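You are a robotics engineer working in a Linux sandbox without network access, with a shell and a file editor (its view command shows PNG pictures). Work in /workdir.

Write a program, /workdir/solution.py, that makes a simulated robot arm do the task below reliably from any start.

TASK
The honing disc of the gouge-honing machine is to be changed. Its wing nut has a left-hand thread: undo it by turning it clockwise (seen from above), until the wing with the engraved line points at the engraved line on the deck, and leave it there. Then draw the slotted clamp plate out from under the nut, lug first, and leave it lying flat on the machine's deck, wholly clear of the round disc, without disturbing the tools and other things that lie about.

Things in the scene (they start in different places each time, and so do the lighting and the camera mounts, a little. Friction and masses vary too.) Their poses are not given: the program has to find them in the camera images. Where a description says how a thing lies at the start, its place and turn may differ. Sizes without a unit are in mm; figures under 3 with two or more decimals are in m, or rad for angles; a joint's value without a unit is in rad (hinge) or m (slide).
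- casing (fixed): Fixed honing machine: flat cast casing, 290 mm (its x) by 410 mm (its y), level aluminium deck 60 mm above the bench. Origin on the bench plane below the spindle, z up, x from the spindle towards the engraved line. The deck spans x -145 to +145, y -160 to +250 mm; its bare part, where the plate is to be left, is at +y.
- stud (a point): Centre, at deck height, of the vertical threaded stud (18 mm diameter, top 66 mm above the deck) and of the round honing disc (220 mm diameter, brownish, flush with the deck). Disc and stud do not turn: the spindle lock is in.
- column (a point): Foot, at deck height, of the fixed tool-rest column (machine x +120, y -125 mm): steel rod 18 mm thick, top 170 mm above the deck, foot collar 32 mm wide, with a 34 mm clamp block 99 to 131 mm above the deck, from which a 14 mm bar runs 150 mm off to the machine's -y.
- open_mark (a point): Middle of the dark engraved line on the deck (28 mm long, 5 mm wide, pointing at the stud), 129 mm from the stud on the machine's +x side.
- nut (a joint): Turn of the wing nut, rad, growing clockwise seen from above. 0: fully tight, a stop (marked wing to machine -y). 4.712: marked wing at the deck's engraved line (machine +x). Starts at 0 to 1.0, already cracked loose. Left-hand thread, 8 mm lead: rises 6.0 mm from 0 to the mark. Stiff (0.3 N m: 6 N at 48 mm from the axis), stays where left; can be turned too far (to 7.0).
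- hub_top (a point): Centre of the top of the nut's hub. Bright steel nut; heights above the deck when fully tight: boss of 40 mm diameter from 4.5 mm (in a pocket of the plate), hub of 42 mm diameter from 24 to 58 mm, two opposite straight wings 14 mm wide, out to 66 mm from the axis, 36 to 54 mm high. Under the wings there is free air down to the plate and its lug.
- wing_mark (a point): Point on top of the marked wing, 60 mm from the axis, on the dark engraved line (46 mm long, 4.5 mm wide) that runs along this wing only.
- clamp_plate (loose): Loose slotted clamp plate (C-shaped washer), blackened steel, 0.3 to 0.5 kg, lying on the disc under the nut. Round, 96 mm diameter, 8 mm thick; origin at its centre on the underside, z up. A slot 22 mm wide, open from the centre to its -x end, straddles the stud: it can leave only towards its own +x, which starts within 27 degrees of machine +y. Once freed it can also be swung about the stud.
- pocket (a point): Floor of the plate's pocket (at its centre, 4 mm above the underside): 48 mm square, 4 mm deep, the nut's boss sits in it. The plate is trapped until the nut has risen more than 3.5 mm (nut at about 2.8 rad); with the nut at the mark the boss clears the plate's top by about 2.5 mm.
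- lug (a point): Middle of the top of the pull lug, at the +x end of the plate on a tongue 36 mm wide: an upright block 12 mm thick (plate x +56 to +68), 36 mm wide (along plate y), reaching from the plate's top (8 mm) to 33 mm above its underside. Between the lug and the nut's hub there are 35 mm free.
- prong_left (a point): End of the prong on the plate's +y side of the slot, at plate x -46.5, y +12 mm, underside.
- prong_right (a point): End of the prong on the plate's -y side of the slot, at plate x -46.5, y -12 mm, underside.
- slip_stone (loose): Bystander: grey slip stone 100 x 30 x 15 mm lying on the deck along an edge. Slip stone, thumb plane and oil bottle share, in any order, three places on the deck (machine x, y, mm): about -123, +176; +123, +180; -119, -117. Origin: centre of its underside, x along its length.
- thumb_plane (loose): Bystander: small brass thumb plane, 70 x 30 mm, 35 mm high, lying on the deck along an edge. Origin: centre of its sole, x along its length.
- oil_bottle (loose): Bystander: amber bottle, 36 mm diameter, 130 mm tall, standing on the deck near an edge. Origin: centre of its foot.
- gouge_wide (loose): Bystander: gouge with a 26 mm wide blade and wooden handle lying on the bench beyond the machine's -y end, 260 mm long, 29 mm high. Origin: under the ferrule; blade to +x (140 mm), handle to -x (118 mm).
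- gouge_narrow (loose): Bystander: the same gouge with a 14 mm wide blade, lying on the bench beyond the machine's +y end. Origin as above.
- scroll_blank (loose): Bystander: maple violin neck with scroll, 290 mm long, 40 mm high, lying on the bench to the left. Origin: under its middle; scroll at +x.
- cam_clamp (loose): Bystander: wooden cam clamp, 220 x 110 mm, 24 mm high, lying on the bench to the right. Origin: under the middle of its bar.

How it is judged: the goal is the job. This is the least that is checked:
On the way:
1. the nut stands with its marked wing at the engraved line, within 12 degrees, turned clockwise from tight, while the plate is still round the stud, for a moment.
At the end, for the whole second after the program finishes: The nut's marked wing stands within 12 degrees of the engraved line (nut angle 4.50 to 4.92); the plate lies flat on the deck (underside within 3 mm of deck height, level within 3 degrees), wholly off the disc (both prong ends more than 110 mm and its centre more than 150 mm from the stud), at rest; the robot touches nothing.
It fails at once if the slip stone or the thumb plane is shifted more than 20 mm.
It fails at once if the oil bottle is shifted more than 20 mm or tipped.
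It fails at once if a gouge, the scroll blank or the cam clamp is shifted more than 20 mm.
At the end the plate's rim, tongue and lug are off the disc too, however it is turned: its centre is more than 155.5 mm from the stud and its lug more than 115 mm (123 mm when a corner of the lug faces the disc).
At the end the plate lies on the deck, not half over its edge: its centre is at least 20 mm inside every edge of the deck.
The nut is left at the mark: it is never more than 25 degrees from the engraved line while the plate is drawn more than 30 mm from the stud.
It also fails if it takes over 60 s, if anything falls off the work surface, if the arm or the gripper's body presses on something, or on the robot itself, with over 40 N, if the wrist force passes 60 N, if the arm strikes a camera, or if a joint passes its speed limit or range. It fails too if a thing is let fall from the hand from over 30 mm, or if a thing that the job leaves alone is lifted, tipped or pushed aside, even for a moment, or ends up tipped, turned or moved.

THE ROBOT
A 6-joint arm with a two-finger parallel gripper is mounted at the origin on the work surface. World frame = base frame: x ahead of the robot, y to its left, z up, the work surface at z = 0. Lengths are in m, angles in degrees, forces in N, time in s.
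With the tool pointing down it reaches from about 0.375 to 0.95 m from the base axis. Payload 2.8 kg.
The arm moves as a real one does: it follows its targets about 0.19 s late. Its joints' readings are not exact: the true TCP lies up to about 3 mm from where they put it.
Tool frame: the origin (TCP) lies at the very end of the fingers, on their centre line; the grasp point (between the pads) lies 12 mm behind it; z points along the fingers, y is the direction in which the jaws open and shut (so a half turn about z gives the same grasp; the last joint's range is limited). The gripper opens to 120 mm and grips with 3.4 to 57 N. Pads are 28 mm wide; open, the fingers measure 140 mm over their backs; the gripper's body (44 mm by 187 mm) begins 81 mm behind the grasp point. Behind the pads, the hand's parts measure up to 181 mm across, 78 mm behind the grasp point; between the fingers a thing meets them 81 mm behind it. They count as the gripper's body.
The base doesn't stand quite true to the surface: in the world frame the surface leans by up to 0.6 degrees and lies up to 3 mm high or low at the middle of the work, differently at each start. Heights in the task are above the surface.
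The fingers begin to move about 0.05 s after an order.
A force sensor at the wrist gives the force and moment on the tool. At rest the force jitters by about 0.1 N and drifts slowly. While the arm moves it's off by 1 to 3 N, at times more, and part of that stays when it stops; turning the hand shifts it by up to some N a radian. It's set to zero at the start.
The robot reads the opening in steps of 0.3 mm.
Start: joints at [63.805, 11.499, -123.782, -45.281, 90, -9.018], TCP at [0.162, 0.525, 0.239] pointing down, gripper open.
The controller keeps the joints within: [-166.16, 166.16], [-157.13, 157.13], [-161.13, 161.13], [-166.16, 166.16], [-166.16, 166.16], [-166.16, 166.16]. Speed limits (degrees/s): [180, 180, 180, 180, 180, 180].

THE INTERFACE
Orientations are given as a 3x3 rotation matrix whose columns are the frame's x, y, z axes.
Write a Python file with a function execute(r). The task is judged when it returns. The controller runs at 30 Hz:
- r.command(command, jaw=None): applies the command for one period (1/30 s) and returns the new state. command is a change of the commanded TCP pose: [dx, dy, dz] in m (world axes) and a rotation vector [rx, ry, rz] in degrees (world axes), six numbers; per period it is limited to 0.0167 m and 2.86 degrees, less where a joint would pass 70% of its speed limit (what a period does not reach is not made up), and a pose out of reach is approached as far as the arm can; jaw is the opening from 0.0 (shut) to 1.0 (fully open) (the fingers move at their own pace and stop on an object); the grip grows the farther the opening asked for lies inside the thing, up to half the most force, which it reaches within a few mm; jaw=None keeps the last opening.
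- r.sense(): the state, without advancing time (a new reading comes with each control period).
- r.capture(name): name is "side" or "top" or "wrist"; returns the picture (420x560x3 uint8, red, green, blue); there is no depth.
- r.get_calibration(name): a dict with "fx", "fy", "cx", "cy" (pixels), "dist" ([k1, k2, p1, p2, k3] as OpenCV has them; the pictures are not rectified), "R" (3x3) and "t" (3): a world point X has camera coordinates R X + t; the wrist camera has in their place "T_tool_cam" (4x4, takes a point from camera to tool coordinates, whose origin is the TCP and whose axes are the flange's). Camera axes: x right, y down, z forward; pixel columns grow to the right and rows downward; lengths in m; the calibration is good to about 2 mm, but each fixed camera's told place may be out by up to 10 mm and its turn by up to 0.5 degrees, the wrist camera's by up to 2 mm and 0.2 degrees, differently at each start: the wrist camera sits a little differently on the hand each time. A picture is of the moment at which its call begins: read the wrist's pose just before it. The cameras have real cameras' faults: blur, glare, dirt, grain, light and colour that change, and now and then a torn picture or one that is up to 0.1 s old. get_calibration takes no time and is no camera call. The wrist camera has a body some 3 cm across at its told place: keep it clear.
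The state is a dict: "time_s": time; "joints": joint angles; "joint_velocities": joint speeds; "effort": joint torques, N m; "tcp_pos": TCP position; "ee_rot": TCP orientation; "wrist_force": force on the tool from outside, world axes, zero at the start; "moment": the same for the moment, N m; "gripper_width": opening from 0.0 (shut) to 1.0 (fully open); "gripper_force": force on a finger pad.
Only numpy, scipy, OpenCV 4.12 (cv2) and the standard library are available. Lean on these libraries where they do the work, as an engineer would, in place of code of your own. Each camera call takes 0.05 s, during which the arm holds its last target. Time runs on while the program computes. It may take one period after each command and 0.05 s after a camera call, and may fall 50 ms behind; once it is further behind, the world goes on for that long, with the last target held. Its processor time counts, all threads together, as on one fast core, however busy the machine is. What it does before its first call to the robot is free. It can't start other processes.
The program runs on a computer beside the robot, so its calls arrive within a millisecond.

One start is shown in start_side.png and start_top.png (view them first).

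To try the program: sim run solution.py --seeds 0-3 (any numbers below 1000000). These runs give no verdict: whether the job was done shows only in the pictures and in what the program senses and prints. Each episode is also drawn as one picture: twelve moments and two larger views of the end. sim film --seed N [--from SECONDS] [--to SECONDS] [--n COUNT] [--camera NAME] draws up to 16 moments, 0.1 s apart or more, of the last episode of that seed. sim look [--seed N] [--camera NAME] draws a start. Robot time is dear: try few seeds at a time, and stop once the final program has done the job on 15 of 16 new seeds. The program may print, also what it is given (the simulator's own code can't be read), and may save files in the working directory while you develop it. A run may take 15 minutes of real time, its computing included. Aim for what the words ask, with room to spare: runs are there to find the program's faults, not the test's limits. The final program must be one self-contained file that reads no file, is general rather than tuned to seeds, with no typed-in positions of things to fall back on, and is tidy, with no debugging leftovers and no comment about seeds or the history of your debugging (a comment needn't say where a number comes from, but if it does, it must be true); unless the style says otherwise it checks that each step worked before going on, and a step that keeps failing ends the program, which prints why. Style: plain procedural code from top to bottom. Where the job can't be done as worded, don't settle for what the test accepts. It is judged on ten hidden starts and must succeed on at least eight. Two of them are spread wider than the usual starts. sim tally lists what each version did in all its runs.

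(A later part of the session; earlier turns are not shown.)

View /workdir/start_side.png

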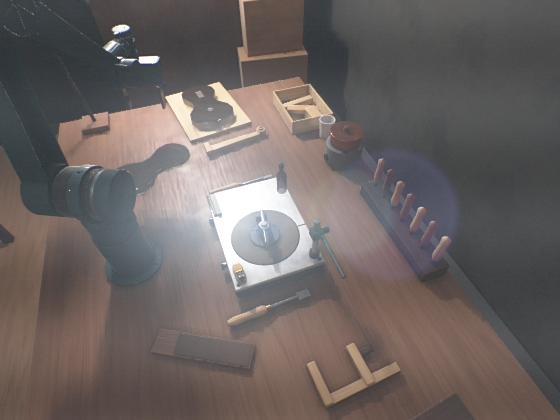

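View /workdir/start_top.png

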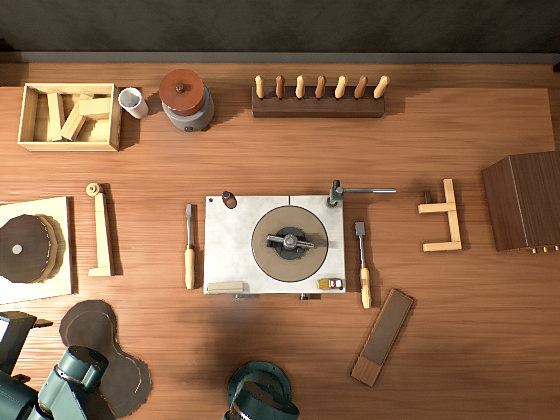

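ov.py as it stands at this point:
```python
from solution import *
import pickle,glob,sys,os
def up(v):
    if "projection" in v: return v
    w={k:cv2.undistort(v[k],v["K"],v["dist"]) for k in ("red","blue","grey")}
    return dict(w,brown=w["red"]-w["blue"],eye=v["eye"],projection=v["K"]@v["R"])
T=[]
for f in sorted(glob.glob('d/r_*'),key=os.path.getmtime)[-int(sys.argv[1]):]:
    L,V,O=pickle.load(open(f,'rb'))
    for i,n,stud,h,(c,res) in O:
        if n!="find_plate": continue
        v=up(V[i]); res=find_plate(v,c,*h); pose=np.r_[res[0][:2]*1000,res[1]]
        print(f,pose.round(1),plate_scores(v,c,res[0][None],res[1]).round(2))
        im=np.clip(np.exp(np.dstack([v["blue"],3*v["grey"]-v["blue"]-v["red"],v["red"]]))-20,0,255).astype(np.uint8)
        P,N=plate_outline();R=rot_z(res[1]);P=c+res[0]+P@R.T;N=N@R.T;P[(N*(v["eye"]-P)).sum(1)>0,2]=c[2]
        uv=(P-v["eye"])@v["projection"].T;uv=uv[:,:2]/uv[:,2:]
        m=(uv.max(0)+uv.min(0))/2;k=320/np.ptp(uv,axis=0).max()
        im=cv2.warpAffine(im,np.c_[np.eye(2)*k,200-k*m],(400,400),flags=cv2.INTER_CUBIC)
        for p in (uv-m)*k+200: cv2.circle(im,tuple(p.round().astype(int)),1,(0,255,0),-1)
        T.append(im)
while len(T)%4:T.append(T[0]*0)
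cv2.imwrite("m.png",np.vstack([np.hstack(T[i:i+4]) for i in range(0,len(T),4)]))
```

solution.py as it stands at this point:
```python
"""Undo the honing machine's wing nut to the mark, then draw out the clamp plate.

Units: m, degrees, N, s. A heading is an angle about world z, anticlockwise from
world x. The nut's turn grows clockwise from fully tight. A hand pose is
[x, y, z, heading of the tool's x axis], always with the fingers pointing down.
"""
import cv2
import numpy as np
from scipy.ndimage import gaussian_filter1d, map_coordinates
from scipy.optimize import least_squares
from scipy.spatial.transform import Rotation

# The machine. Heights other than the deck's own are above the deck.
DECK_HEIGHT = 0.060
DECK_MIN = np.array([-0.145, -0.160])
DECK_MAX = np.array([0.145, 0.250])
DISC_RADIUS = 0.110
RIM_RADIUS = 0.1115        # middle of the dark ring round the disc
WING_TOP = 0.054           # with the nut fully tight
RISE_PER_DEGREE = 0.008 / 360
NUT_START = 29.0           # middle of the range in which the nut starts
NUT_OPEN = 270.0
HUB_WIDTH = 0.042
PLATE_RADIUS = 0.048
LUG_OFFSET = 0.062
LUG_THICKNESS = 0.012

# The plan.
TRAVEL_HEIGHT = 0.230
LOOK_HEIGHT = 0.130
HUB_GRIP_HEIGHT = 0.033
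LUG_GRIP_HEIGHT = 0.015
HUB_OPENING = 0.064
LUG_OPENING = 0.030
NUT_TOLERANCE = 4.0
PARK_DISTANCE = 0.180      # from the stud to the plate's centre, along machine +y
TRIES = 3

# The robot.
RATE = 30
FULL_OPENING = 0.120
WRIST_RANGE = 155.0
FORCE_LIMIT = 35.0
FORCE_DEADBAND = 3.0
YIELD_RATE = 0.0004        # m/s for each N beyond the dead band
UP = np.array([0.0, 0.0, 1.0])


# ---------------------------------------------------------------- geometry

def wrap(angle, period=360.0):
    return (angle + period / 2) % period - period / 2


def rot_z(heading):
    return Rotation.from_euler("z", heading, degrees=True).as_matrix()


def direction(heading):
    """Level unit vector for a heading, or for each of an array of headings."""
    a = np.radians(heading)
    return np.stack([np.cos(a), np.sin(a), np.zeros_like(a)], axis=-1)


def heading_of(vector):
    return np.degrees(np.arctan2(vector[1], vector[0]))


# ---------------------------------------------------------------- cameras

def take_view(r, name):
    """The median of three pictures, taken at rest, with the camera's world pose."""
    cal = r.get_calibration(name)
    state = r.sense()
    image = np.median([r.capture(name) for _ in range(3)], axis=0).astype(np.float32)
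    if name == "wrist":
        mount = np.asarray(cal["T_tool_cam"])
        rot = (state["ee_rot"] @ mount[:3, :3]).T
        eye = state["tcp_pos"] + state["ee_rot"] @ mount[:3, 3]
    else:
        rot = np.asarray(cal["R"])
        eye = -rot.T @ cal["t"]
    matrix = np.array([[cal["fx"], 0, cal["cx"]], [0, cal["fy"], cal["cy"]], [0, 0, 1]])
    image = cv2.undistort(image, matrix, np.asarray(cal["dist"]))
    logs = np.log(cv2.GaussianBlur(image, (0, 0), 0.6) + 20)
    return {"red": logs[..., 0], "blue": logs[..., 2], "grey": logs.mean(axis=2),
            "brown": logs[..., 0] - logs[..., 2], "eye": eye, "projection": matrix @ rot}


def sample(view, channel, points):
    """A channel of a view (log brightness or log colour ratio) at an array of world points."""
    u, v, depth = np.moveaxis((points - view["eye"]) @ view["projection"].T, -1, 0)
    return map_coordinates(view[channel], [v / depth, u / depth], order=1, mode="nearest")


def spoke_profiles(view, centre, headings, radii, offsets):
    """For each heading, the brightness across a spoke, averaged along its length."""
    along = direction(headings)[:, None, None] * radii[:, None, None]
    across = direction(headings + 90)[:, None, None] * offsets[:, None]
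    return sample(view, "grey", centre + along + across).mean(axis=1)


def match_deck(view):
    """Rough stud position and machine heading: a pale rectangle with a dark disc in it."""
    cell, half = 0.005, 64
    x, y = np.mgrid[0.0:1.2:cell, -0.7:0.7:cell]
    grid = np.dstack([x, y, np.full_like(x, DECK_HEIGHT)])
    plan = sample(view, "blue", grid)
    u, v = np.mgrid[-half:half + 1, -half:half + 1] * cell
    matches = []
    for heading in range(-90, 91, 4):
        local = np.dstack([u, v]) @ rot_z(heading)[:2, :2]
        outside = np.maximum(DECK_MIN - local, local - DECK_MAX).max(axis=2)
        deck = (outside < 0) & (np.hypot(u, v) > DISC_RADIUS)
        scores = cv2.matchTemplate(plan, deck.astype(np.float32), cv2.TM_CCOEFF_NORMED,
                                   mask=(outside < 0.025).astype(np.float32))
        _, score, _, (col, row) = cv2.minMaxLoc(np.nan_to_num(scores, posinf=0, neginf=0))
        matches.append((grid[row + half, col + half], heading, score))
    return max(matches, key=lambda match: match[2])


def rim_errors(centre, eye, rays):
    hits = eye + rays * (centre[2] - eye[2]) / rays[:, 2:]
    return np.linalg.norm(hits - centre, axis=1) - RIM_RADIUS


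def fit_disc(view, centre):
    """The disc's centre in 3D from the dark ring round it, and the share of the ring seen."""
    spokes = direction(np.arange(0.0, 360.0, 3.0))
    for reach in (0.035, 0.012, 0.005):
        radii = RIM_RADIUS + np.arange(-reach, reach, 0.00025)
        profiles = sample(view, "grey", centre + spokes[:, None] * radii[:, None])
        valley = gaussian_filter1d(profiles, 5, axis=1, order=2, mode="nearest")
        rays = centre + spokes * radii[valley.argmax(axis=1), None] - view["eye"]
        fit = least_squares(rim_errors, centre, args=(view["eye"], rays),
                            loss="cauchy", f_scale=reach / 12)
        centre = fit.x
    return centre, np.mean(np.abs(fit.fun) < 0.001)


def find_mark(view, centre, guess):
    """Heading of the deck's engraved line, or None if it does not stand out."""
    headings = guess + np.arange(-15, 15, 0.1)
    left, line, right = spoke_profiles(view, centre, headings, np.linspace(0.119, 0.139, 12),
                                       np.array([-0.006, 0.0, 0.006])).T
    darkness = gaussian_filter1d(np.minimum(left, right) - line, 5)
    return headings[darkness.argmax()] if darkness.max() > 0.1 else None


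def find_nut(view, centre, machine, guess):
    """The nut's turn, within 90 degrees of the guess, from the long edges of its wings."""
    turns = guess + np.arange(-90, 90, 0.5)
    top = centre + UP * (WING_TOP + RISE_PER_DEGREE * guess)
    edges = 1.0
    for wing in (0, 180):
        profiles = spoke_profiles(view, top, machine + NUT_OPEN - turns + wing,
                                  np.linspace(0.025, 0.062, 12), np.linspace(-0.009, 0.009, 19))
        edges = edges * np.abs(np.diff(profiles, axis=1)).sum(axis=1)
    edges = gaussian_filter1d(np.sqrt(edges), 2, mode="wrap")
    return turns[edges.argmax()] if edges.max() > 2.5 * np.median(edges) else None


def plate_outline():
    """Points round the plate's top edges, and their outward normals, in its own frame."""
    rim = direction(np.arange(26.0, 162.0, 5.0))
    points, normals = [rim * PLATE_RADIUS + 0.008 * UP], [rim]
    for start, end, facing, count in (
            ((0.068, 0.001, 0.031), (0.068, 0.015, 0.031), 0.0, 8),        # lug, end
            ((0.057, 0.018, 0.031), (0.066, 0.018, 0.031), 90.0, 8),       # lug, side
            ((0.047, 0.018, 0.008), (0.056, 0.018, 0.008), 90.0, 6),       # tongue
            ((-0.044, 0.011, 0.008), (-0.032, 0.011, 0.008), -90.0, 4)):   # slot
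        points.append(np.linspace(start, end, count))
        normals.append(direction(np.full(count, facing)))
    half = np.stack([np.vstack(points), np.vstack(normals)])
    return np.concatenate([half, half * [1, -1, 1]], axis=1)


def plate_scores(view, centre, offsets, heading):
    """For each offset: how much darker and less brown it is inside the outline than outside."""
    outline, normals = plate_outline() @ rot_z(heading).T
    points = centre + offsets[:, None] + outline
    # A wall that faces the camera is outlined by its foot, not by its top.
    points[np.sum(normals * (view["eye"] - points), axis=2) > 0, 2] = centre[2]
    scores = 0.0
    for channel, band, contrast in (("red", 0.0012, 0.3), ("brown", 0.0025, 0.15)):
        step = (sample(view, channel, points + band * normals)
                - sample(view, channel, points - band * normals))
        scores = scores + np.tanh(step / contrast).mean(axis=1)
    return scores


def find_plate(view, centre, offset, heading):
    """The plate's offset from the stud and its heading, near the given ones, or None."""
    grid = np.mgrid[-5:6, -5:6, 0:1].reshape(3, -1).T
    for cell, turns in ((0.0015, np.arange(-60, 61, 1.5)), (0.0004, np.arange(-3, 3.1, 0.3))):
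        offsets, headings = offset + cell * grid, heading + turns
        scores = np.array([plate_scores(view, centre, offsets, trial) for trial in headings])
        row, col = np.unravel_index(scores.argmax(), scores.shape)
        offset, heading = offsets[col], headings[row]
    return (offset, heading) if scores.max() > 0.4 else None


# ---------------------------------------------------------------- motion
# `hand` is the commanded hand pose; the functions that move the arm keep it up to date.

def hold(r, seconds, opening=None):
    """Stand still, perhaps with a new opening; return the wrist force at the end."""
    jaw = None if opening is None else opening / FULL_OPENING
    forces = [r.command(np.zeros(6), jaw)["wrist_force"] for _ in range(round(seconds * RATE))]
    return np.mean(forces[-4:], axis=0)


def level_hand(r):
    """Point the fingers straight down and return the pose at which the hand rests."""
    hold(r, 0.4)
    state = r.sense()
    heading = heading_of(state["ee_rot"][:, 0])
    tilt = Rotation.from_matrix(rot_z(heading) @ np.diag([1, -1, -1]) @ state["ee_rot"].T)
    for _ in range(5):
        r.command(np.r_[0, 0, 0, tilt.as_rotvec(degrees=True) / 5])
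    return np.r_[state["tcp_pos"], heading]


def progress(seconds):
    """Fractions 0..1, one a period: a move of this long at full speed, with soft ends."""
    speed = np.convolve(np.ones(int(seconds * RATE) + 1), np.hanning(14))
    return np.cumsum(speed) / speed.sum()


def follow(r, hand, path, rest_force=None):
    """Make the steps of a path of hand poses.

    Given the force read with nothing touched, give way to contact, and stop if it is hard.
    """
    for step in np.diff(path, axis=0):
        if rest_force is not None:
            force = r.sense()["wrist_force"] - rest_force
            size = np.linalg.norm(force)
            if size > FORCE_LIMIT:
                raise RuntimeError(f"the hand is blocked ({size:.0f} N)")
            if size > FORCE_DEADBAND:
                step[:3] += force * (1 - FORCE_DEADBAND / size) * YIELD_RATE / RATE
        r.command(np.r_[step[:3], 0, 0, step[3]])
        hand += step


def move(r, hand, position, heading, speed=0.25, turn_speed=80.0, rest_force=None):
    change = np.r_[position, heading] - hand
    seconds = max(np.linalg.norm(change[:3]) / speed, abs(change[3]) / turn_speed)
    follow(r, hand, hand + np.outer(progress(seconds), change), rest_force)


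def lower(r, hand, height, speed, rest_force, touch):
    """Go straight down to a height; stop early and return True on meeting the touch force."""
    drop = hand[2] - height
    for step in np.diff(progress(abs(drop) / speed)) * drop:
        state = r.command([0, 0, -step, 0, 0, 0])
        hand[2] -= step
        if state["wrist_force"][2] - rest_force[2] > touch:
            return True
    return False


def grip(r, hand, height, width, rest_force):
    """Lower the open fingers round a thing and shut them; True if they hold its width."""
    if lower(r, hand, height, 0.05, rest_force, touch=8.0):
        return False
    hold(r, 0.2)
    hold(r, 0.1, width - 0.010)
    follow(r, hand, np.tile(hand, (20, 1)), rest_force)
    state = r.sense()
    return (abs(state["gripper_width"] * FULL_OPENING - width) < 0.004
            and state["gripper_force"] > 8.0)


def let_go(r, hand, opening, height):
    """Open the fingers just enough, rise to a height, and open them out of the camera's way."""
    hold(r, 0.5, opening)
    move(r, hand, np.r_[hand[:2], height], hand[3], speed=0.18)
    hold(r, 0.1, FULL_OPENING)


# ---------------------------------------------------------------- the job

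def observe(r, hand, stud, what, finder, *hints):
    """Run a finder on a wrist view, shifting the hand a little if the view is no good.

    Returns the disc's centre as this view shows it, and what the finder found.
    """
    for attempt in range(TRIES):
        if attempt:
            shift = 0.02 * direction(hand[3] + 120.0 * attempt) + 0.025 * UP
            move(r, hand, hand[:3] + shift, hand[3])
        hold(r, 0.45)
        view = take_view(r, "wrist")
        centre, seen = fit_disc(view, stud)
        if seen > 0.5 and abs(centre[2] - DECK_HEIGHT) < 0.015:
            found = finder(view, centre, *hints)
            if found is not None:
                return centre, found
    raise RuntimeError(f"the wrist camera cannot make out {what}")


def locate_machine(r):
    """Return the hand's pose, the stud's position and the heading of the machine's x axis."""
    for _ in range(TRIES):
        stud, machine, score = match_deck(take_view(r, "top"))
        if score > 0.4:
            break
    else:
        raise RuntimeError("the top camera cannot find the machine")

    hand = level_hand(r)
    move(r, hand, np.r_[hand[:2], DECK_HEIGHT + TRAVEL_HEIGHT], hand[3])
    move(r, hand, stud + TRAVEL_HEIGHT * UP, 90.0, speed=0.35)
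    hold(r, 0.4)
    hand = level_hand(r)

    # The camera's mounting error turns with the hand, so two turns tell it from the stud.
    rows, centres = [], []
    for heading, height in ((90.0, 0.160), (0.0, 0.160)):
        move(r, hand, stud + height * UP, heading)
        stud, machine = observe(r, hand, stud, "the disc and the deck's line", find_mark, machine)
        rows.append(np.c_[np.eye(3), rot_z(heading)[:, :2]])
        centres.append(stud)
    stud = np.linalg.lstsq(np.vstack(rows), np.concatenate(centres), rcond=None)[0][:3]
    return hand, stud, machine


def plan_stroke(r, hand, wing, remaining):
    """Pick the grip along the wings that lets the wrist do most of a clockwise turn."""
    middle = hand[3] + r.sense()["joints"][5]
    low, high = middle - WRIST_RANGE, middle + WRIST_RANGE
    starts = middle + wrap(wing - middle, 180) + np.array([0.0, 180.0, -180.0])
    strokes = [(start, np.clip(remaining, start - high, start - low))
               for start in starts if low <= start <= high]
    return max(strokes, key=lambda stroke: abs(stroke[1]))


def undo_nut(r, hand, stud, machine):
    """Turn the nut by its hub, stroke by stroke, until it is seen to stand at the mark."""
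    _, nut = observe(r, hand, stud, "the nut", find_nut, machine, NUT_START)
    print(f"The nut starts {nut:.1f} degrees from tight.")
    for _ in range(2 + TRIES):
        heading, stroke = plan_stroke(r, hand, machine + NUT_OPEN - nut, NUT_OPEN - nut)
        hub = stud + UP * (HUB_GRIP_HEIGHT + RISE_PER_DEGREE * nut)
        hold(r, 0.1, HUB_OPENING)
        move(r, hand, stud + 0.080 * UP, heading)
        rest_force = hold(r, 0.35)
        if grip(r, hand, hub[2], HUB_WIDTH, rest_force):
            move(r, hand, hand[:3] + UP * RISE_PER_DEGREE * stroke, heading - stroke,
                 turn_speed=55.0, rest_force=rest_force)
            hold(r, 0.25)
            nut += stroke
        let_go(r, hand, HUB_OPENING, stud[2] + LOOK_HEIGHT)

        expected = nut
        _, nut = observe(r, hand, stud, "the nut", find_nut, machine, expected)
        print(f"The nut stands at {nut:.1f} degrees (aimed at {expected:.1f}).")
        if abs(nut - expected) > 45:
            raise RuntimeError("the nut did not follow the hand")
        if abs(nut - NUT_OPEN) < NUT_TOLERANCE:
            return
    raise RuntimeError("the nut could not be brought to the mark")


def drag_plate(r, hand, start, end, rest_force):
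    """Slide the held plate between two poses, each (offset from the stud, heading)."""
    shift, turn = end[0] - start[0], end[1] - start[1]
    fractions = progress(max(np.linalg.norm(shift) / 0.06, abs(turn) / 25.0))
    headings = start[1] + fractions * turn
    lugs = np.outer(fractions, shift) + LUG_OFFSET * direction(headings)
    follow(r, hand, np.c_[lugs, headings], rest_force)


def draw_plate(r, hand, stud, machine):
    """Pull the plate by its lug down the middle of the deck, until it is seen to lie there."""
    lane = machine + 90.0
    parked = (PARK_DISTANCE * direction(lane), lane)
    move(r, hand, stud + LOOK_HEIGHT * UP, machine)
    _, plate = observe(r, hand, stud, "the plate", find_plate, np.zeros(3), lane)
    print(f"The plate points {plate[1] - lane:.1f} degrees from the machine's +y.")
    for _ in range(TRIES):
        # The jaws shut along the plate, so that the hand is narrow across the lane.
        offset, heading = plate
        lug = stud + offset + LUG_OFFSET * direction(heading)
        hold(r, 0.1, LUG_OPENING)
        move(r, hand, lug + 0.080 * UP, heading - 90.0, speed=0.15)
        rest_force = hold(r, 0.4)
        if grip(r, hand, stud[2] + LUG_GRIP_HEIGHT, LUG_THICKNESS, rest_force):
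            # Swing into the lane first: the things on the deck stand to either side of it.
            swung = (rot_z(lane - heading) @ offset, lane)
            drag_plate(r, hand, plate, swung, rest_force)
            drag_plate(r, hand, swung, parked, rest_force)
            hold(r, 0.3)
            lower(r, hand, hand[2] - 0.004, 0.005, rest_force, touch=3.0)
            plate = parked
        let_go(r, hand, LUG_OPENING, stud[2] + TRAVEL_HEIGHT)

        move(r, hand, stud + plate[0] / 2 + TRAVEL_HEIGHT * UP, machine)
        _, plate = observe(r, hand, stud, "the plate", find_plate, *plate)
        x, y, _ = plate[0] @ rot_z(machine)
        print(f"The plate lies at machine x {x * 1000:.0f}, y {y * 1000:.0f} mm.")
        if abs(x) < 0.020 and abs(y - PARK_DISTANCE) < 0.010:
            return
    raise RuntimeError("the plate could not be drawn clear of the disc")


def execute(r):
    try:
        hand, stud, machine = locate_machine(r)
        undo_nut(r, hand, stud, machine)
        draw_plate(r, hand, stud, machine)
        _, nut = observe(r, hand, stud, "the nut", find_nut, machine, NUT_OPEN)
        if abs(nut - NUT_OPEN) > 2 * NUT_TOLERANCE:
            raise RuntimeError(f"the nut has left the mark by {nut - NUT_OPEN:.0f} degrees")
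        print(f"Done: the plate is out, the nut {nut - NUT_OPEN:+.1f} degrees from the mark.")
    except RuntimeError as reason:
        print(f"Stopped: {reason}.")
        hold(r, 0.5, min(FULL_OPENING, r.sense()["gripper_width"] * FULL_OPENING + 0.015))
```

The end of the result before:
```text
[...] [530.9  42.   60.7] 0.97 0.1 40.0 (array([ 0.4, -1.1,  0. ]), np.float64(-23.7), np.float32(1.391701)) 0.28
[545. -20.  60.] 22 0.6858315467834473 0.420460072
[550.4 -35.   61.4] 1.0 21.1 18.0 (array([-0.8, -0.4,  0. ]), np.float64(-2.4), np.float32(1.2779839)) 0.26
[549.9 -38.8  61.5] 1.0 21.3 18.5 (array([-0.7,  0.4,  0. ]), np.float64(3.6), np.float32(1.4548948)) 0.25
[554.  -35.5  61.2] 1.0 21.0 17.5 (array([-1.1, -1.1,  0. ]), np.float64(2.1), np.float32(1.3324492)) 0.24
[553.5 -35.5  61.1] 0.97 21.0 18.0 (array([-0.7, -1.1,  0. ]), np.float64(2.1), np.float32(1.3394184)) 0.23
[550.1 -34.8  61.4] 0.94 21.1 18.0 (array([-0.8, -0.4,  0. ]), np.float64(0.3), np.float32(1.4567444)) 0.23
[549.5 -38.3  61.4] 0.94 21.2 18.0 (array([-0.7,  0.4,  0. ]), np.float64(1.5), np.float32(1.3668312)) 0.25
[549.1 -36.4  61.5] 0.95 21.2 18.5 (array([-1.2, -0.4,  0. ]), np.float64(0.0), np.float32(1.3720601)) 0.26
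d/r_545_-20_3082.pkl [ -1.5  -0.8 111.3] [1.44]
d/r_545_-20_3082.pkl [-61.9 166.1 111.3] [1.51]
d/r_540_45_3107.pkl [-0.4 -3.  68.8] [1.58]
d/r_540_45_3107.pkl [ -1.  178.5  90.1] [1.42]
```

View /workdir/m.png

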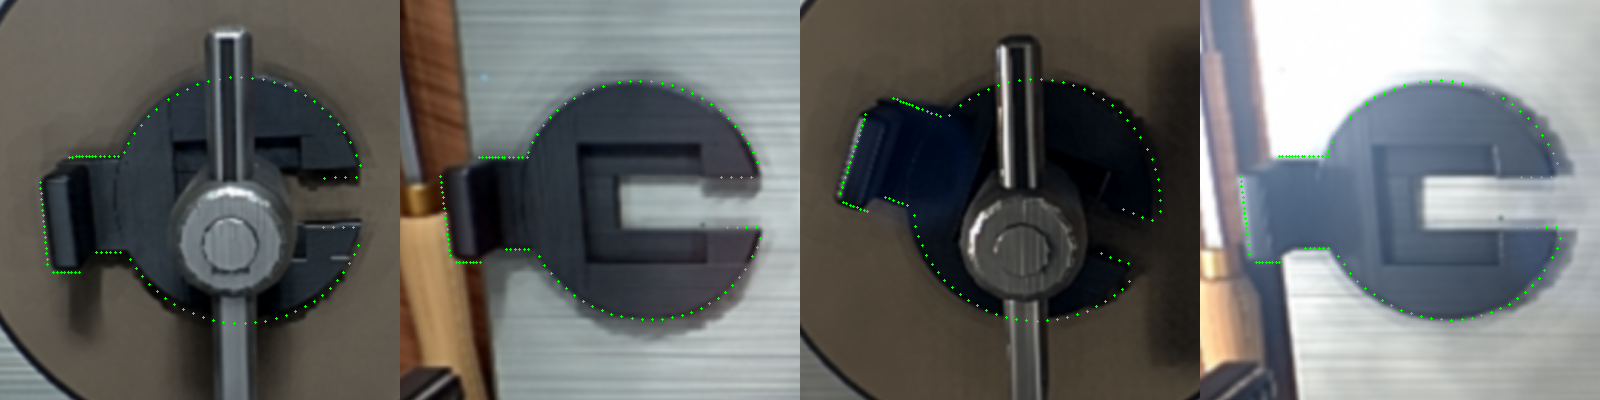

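```bash
cd /workdir; sed -i 's/if scores.max() > 0.4 else None/if scores.max() > 0.6 else None/' solution.py; cat solution.py wrap.txt > dbg.py; sim run dbg.py --seeds 4; sim run dbg.py --seeds 6-7; python3 ov.py 3
```

View /workdir/m.png

```text
seed 4: ran (45.09 s, 0.81 s of it while the program computed)
  peaks (forces smoothed over 0.04 s; joint_speed as a share of its limit): {'wrist_N': 15.05, 'joint_speed': 0.44}
  printed:
    The nut starts 35.0 degrees from tight.
    The nut stands at 250.9 degrees (aimed at 251.4).
    The nut stands at 269.5 degrees (aimed at 270.0).
    The plate points 18.9 degrees from the machine's +y.
    The plate lies at machine x -2, y 181 mm.
    Done: the plate is out, the nut -0.5 degrees from the mark.
    d/r_540_-160_3071.pkl views 9 maxF 14.8 j6 -115.0 155.0
seed 4 drawn, picture: /workdir/pics/film_7_4.png
1 run
seed 6: ran (43.87 s, 0.85 s of it while the program computed)
  peaks (forces smoothed over 0.04 s; joint_speed as a share of its limit): {'wrist_N': 13.29, 'joint_speed': 0.44}
  printed:
    The nut starts 56.5 degrees from tight.
    The nut stands at 260.5 degrees (aimed at 260.5).
    The nut stands at 269.5 degrees (aimed at 270.0).
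    The plate points 9.3 degrees from the machine's +y.
    The plate lies at machine x -2, y 178 mm.
    Done: the plate is out, the nut -0.5 degrees from the mark.
    d/r_535_-115_3441.pkl views 9 maxF 13.2 j6 -111.0 155.0
seed 7: ran (44.34 s, 0.72 s of it while the program computed)
  peaks (forces smoothed over 0.04 s; joint_speed as a share of its limit): {'wrist_N': 18.62, 'joint_speed': 0.44}
  printed:
    The nut starts 16.5 degrees from tight.
    The nut stands at 239.1 degrees (aimed at 239.1).
    The nut stands at 269.5 degrees (aimed at 270.0).
    The plate points 15.6 degrees from the machine's +y.
    The plate lies at machine x -1, y 179 mm.
    Done: the plate is out, the nut -0.5 degrees from the mark.
    d/r_525_30_2880.pkl views 9 maxF 18.9 j6 -96.0 155.0
seed 6 drawn, picture: /workdir/pics/film_9_6.png
seed 7 drawn, picture: /workdir/pics/film_9_7.png
2 run
d/r_540_-160_3071.pkl [ 0.7 -2.6 90.2] [1.52]
d/r_540_-160_3071.pkl [ 56.6 172.   71.9] [0.77]
d/r_535_-115_3441.pkl [ 1.1  0.  94. ] [1.45]
d/r_535_-115_3441.pkl [ 14.3 177.3  85.6] [1.24]
d/r_525_30_2880.pkl [ 0.   0.4 93.4] [1.04]
d/r_525_30_2880.pkl [ 36.5 175.5  78.7] [0.77]
```

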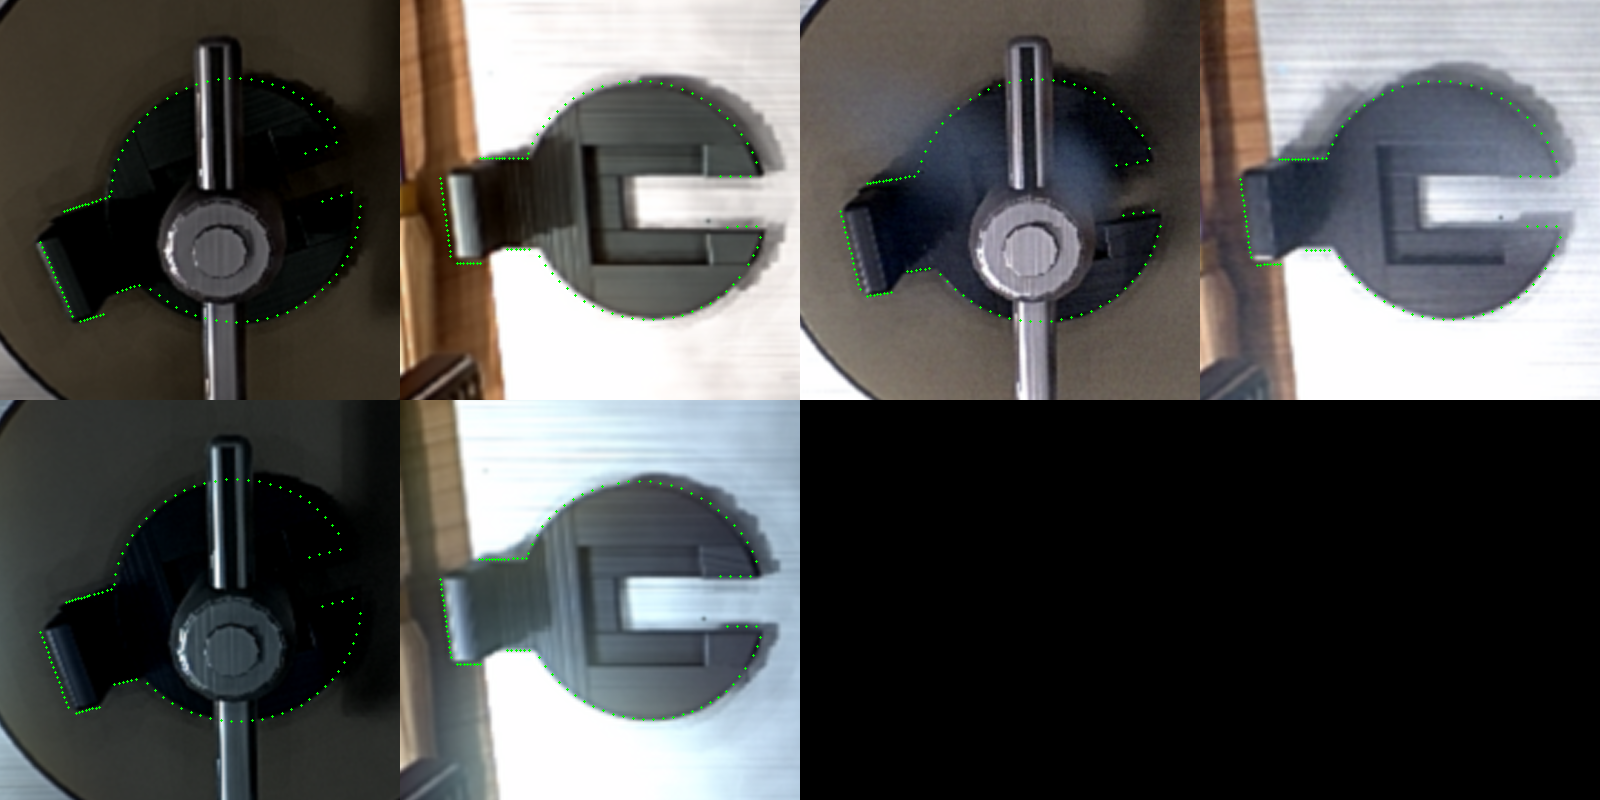

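```bash
cd /workdir; sed -i 's/if scores.max() > 0.6 else None/if scores.max() > 0.5 else None/' solution.py; python3 - <<'E'
import pickle,glob
s=open('solution.py').read()
s=s.replace("return turns[edges.argmax()] if","return round(float(edges.max()/np.median(edges)),1) if 1 or").replace("return headings[darkness.argmax()] if","return round(float(darkness.max()),2) if 1 or")
exec(s)
for f in glob.glob('d/r_*'):
    L,V,O=pickle.load(open(f,'rb'))
    if "projection" in V[0]: print([(n,globals()[n](V[i],c,*h),float(fit_disc(V[i],st)[1].round(2))) for i,n,st,h,(c,res) in O if n!="find_plate"])
E
sim film --seed 7 --from 31 --to 41 --n 12 --camera top
```

```text
[('find_mark', 1.19, 1.0), ('find_mark', 1.41, 1.0), ('find_nut', 19.2, 1.0), ('find_nut', 9.0, 0.96), ('find_nut', 13.6, 0.99), ('find_nut', 20.4, 0.94)]
[('find_mark', 1.13, 1.0), ('find_mark', 1.25, 1.0), ('find_nut', 8.5, 1.0), ('find_nut', 6.4, 0.98), ('find_nut', 9.4, 0.98), ('find_nut', 15.9, 0.97)]
[('find_mark', 0.66, 0.98), ('find_mark', 1.53, 1.0), ('find_nut', 7.8, 1.0), ('find_nut', 9.0, 0.97), ('find_nut', 12.6, 0.97), ('find_nut', 14.6, 0.97)]
picture: /workdir/pics/part_0_7.png
```

View /workdir/pics/part_0_7.png

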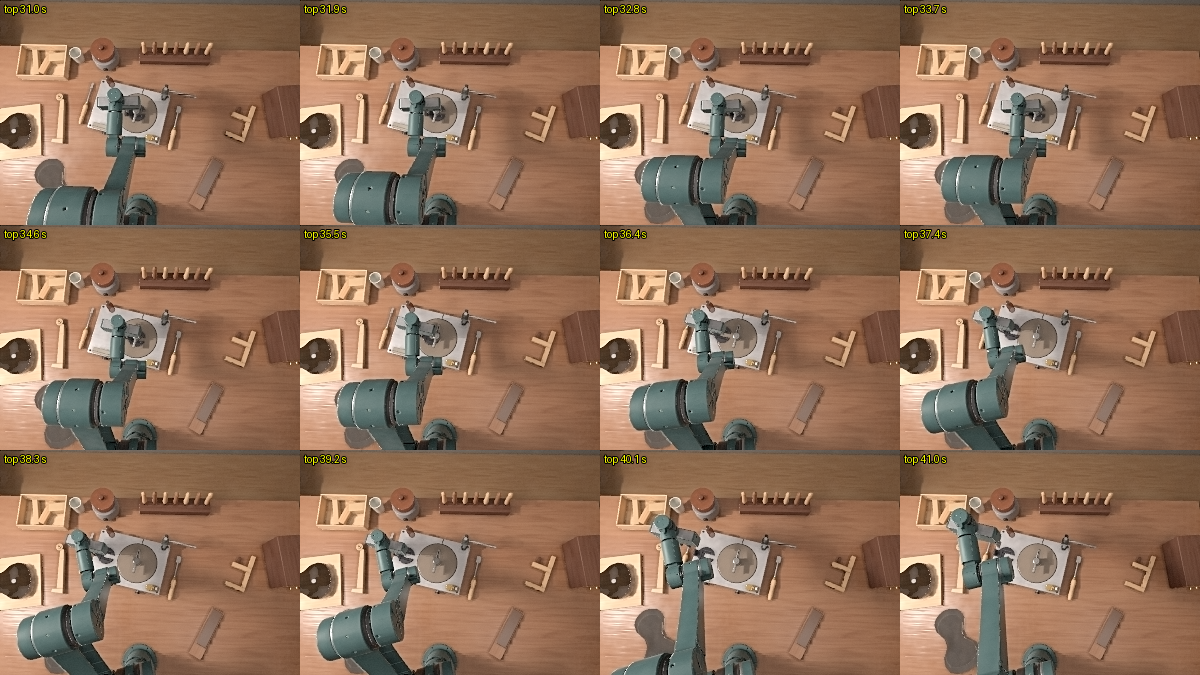

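```bash
cd /workdir; sim run solution.py --seeds 100-107
```

```text
seed 100: ran (45.15 s, 0.77 s of it while the program computed)
  peaks (forces smoothed over 0.04 s; joint_speed as a share of its limit): {'wrist_N': 19.08, 'joint_speed': 0.45}
  printed:
    The nut starts 5.5 degrees from tight.
    The nut stands at 242.8 degrees (aimed at 243.3).
    The nut stands at 269.5 degrees (aimed at 270.0).
    The plate points 5.1 degrees from the machine's +y.
    The plate lies at machine x 1, y 182 mm.
    Done: the plate is out, the nut -0.5 degrees from the mark.
seed 101: ran (46.63 s, 0.78 s of it while the program computed)
  peaks (forces smoothed over 0.04 s; joint_speed as a share of its limit): {'wrist_N': 20.81, 'joint_speed': 0.44}
  printed:
    The nut starts 4.5 degrees from tight.
    The nut stands at 259.3 degrees (aimed at 258.8).
    The nut stands at 269.0 degrees (aimed at 270.0).
    The plate points -15.3 degrees from the machine's +y.
    The plate lies at machine x -2, y 180 mm.
    Done: the plate is out, the nut -0.5 degrees from the mark.
seed 102: ran (44.78 s, 0.77 s of it while the program computed)
  peaks (forces smoothed over 0.04 s; joint_speed as a share of its limit): {'wrist_N': 17.24, 'joint_speed': 0.44}
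  printed:
    The nut starts 38.5 degrees from tight.
    The nut stands at 258.7 degrees (aimed at 258.2).
    The nut stands at 269.5 degrees (aimed at 270.0).
    The plate points 25.2 degrees from the machine's +y.
    The plate lies at machine x -1, y 180 mm.
    Done: the plate is out, the nut -0.5 degrees from the mark.
seed 103: ran (38.58 s, 0.74 s of it while the program computed)
  peaks (forces smoothed over 0.04 s; joint_speed as a share of its limit): {'wrist_N': 17.96, 'joint_speed': 0.44}
  printed:
    The nut starts 50.0 degrees from tight.
    The nut stands at 269.0 degrees (aimed at 270.0).
    The plate points 9.6 degrees from the machine's +y.
    The plate lies at machine x -1, y 177 mm.
    Done: the plate is out, the nut -1.5 degrees from the mark.
seed 104: ran (44.2 s, 0.75 s of it while the program computed)
  peaks (forces smoothed over 0.04 s; joint_speed as a share of its limit): {'wrist_N': 16.0, 'joint_speed': 0.44}
  printed:
    The nut starts 21.0 degrees from tight.
    The nut stands at 247.1 degrees (aimed at 246.6).
    The nut stands at 269.0 degrees (aimed at 270.0).
    The plate points 7.5 degrees from the machine's +y.
    The plate lies at machine x -2, y 181 mm.
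    Done: the plate is out, the nut -1.0 degrees from the mark.
seed 105: ran (44.73 s, 0.78 s of it while the program computed)
  peaks (forces smoothed over 0.04 s; joint_speed as a share of its limit): {'wrist_N': 12.27, 'joint_speed': 0.44}
  printed:
    The nut starts 22.5 degrees from tight.
    The nut stands at 260.9 degrees (aimed at 261.4).
    The nut stands at 270.0 degrees (aimed at 270.0).
    The plate points 6.9 degrees from the machine's +y.
    The plate lies at machine x -1, y 180 mm.
    Done: the plate is out, the nut +0.0 degrees from the mark.
seed 106: ran (38.52 s, 0.78 s of it while the program computed)
  peaks (forces smoothed over 0.04 s; joint_speed as a share of its limit): {'wrist_N': 18.9, 'joint_speed': 0.44}
  printed:
    The nut starts 54.5 degrees from tight.
    The nut stands at 267.3 degrees (aimed at 266.8).
    The plate points -9.9 degrees from the machine's +y.
    The plate lies at machine x -1, y 180 mm.
    Done: the plate is out, the nut -3.0 degrees from the mark.
seed 107: ran (39.49 s, 0.72 s of it while the program computed)
  peaks (forces smoothed over 0.04 s; joint_speed as a share of its limit): {'wrist_N': 16.49, 'joint_speed': 0.45}
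  printed:
    The nut starts 10.5 degrees from tight.
    The nut stands at 268.8 degrees (aimed at 268.8).
    The plate points 6.6 degrees from the machine's +y.
    The plate lies at machine x -2, y 179 mm.
    Done: the plate is out, the nut -2.0 degrees from the mark.
seed 100 drawn, picture: /workdir/pics/film_17_100.png
seed 101 drawn, picture: /workdir/pics/film_17_101.png
seed 102 drawn, picture: /workdir/pics/film_17_102.png
seed 103 drawn, picture: /workdir/pics/film_17_103.png
seed 104 drawn, picture: /workdir/pics/film_17_104.png
seed 105 drawn, picture: /workdir/pics/film_17_105.png
seed 106 drawn, picture: /workdir/pics/film_17_106.png
seed 107 drawn, picture: /workdir/pics/film_17_107.png
8 run
```

```bash
cd /workdir; sim tally; ls pics | grep film
```

```text
version 1, p0.py: 1 runs, on seeds 0; peak wrist force 1 N, highest fall 0 mm, largest shift of a thing to be left alone 0 mm
version 2, p1.py: 3 runs, on seeds 0-2; peak wrist force 2 N, highest fall 0 mm, largest shift of a thing to be left alone 0 mm
version 3, dbg.py: 2 runs, on seeds 1-2; peak wrist force 19 N, highest fall 0 mm, largest shift of a thing to be left alone 0 mm
version 4, dbg.py: 3 runs, on seeds 4,6-7; peak wrist force 19 N, highest fall 0 mm, largest shift of a thing to be left alone 0 mm
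version 5, solution.py as it stands: 8 runs, on seeds 100-107; peak wrist force 21 N, highest fall 0 mm, largest shift of a thing to be left alone 0 mm
film_17_100.png
film_17_101.png
film_17_102.png
film_17_103.png
film_17_104.png
film_17_105.png
film_17_106.png
film_17_107.png
film_4_0.png
film_4_1.png
film_4_2.png
film_6_1.png
film_6_2.png
film_7_4.png
film_9_6.png
film_9_7.png
```

```bash
cd /workdir; sim run solution.py --seeds 108-115; sim tally | tail -1; python3 -c "
import cv2,glob,numpy as np
I=[cv2.resize(cv2.imread(glob.glob(f'pics/film_*_{s}.png')[0])[675:,:600],(480,360),interpolation=cv2.INTER_AREA) for s in range(100,116)]
cv2.imwrite('m.png',np.vstack([np.hstack(I[i:i+4]) for i in range(0,16,4)]))"
```

View /workdir/m.png

```text
seed 108: ran (44.78 s, 0.8 s of it while the program computed)
  peaks (forces smoothed over 0.04 s; joint_speed as a share of its limit): {'wrist_N': 18.71, 'joint_speed': 0.44}
  printed:
    The nut starts 13.5 degrees from tight.
    The nut stands at 250.2 degrees (aimed at 250.7).
    The nut stands at 269.5 degrees (aimed at 270.0).
    The plate points -2.4 degrees from the machine's +y.
    The plate lies at machine x -1, y 180 mm.
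    Done: the plate is out, the nut -0.5 degrees from the mark.
seed 109: ran (45.71 s, 0.76 s of it while the program computed)
  peaks (forces smoothed over 0.04 s; joint_speed as a share of its limit): {'wrist_N': 16.07, 'joint_speed': 0.45}
  printed:
    The nut starts 25.0 degrees from tight.
    The nut stands at 262.4 degrees (aimed at 262.4).
    The nut stands at 269.0 degrees (aimed at 270.0).
    The plate points -18.3 degrees from the machine's +y.
    The plate lies at machine x 0, y 179 mm.
    Done: the plate is out, the nut -1.0 degrees from the mark.
seed 110: ran (43.96 s, 0.74 s of it while the program computed)
  peaks (forces smoothed over 0.04 s; joint_speed as a share of its limit): {'wrist_N': 17.02, 'joint_speed': 0.44}
  printed:
    The nut starts 51.0 degrees from tight.
    The nut stands at 251.0 degrees (aimed at 250.5).
    The nut stands at 269.5 degrees (aimed at 270.0).
    The plate points 24.9 degrees from the machine's +y.
    The plate lies at machine x -0, y 180 mm.
    Done: the plate is out, the nut -0.5 degrees from the mark.
seed 111: ran (39.15 s, 0.75 s of it while the program computed)
  peaks (forces smoothed over 0.04 s; joint_speed as a share of its limit): {'wrist_N': 12.08, 'joint_speed': 0.45}
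  printed:
    The nut starts 43.5 degrees from tight.
    The nut stands at 270.5 degrees (aimed at 270.0).
    The plate points -13.8 degrees from the machine's +y.
    The plate lies at machine x -2, y 179 mm.
    Done: the plate is out, the nut +0.0 degrees from the mark.
seed 112: ran (46.52 s, 0.75 s of it while the program computed)
  peaks (forces smoothed over 0.04 s; joint_speed as a share of its limit): {'wrist_N': 18.07, 'joint_speed': 0.44}
  printed:
    The nut starts 5.5 degrees from tight.
    The nut stands at 227.6 degrees (aimed at 228.6).
    The nut stands at 269.0 degrees (aimed at 270.0).
    The plate points -9.3 degrees from the machine's +y.
    The plate lies at machine x -0, y 180 mm.
    Done: the plate is out, the nut -0.5 degrees from the mark.
seed 113: ran (40.14 s, 0.74 s of it while the program computed)
  peaks (forces smoothed over 0.04 s; joint_speed as a share of its limit): {'wrist_N': 15.37, 'joint_speed': 0.44}
  printed:
    The nut starts 25.5 degrees from tight.
    The nut stands at 270.5 degrees (aimed at 270.0).
    The plate points -23.7 degrees from the machine's +y.
    The plate lies at machine x -1, y 176 mm.
    Done: the plate is out, the nut +0.5 degrees from the mark.
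seed 114: ran (45.81 s, 0.72 s of it while the program computed)
  peaks (forces smoothed over 0.04 s; joint_speed as a share of its limit): {'wrist_N': 15.13, 'joint_speed': 0.45}
  printed:
    The nut starts 16.0 degrees from tight.
    The nut stands at 249.1 degrees (aimed at 250.6).
    The nut stands at 269.0 degrees (aimed at 270.0).
    The plate points -22.2 degrees from the machine's +y.
    The plate lies at machine x -1, y 178 mm.
    Done: the plate is out, the nut -0.5 degrees from the mark.
seed 115: ran (44.68 s, 0.79 s of it while the program computed)
  peaks (forces smoothed over 0.04 s; joint_speed as a share of its limit): {'wrist_N': 15.38, 'joint_speed': 0.44}
  printed:
    The nut starts 40.0 degrees from tight.
    The nut stands at 259.7 degrees (aimed at 259.7).
    The nut stands at 269.5 degrees (aimed at 270.0).
    The plate points 15.9 degrees from the machine's +y.
    The plate lies at machine x -0, y 180 mm.
    Done: the plate is out, the nut -0.5 degrees from the mark.
seed 108 drawn, picture: /workdir/pics/film_25_108.png
seed 109 drawn, picture: /workdir/pics/film_25_109.png
seed 110 drawn, picture: /workdir/pics/film_25_110.png
seed 111 drawn, picture: /workdir/pics/film_25_111.png
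seed 112 drawn, picture: /workdir/pics/film_25_112.png
seed 113 drawn, picture: /workdir/pics/film_25_113.png
seed 114 drawn, picture: /workdir/pics/film_25_114.png
seed 115 drawn, picture: /workdir/pics/film_25_115.png
8 run
version 5, solution.py as it stands: 16 runs, on seeds 100-115; peak wrist force 21 N, highest fall 0 mm, largest shift of a thing to be left alone 0 mm
```

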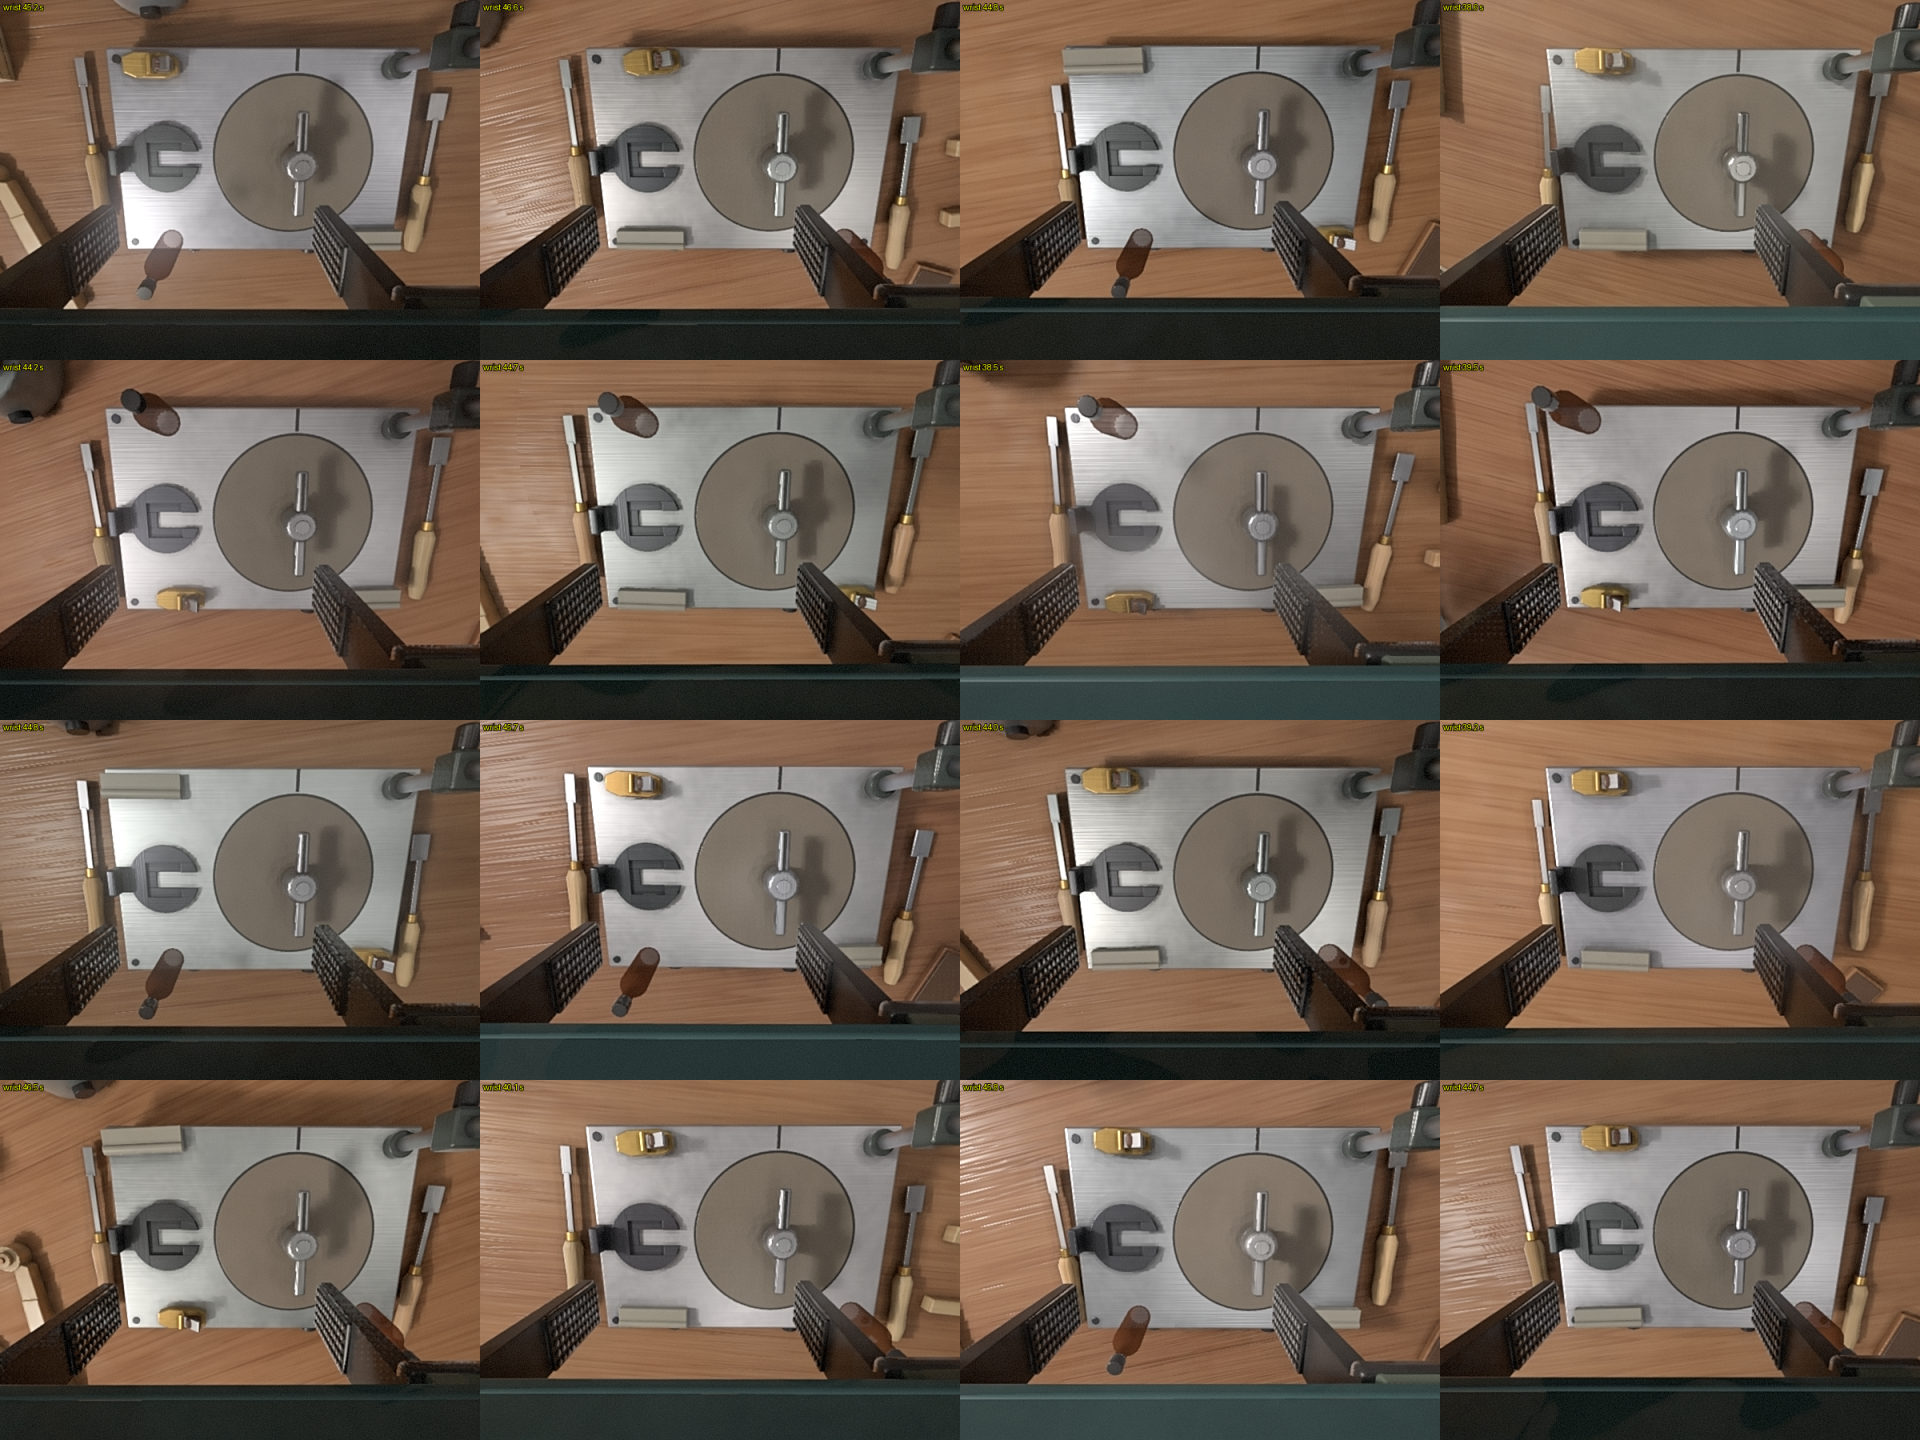

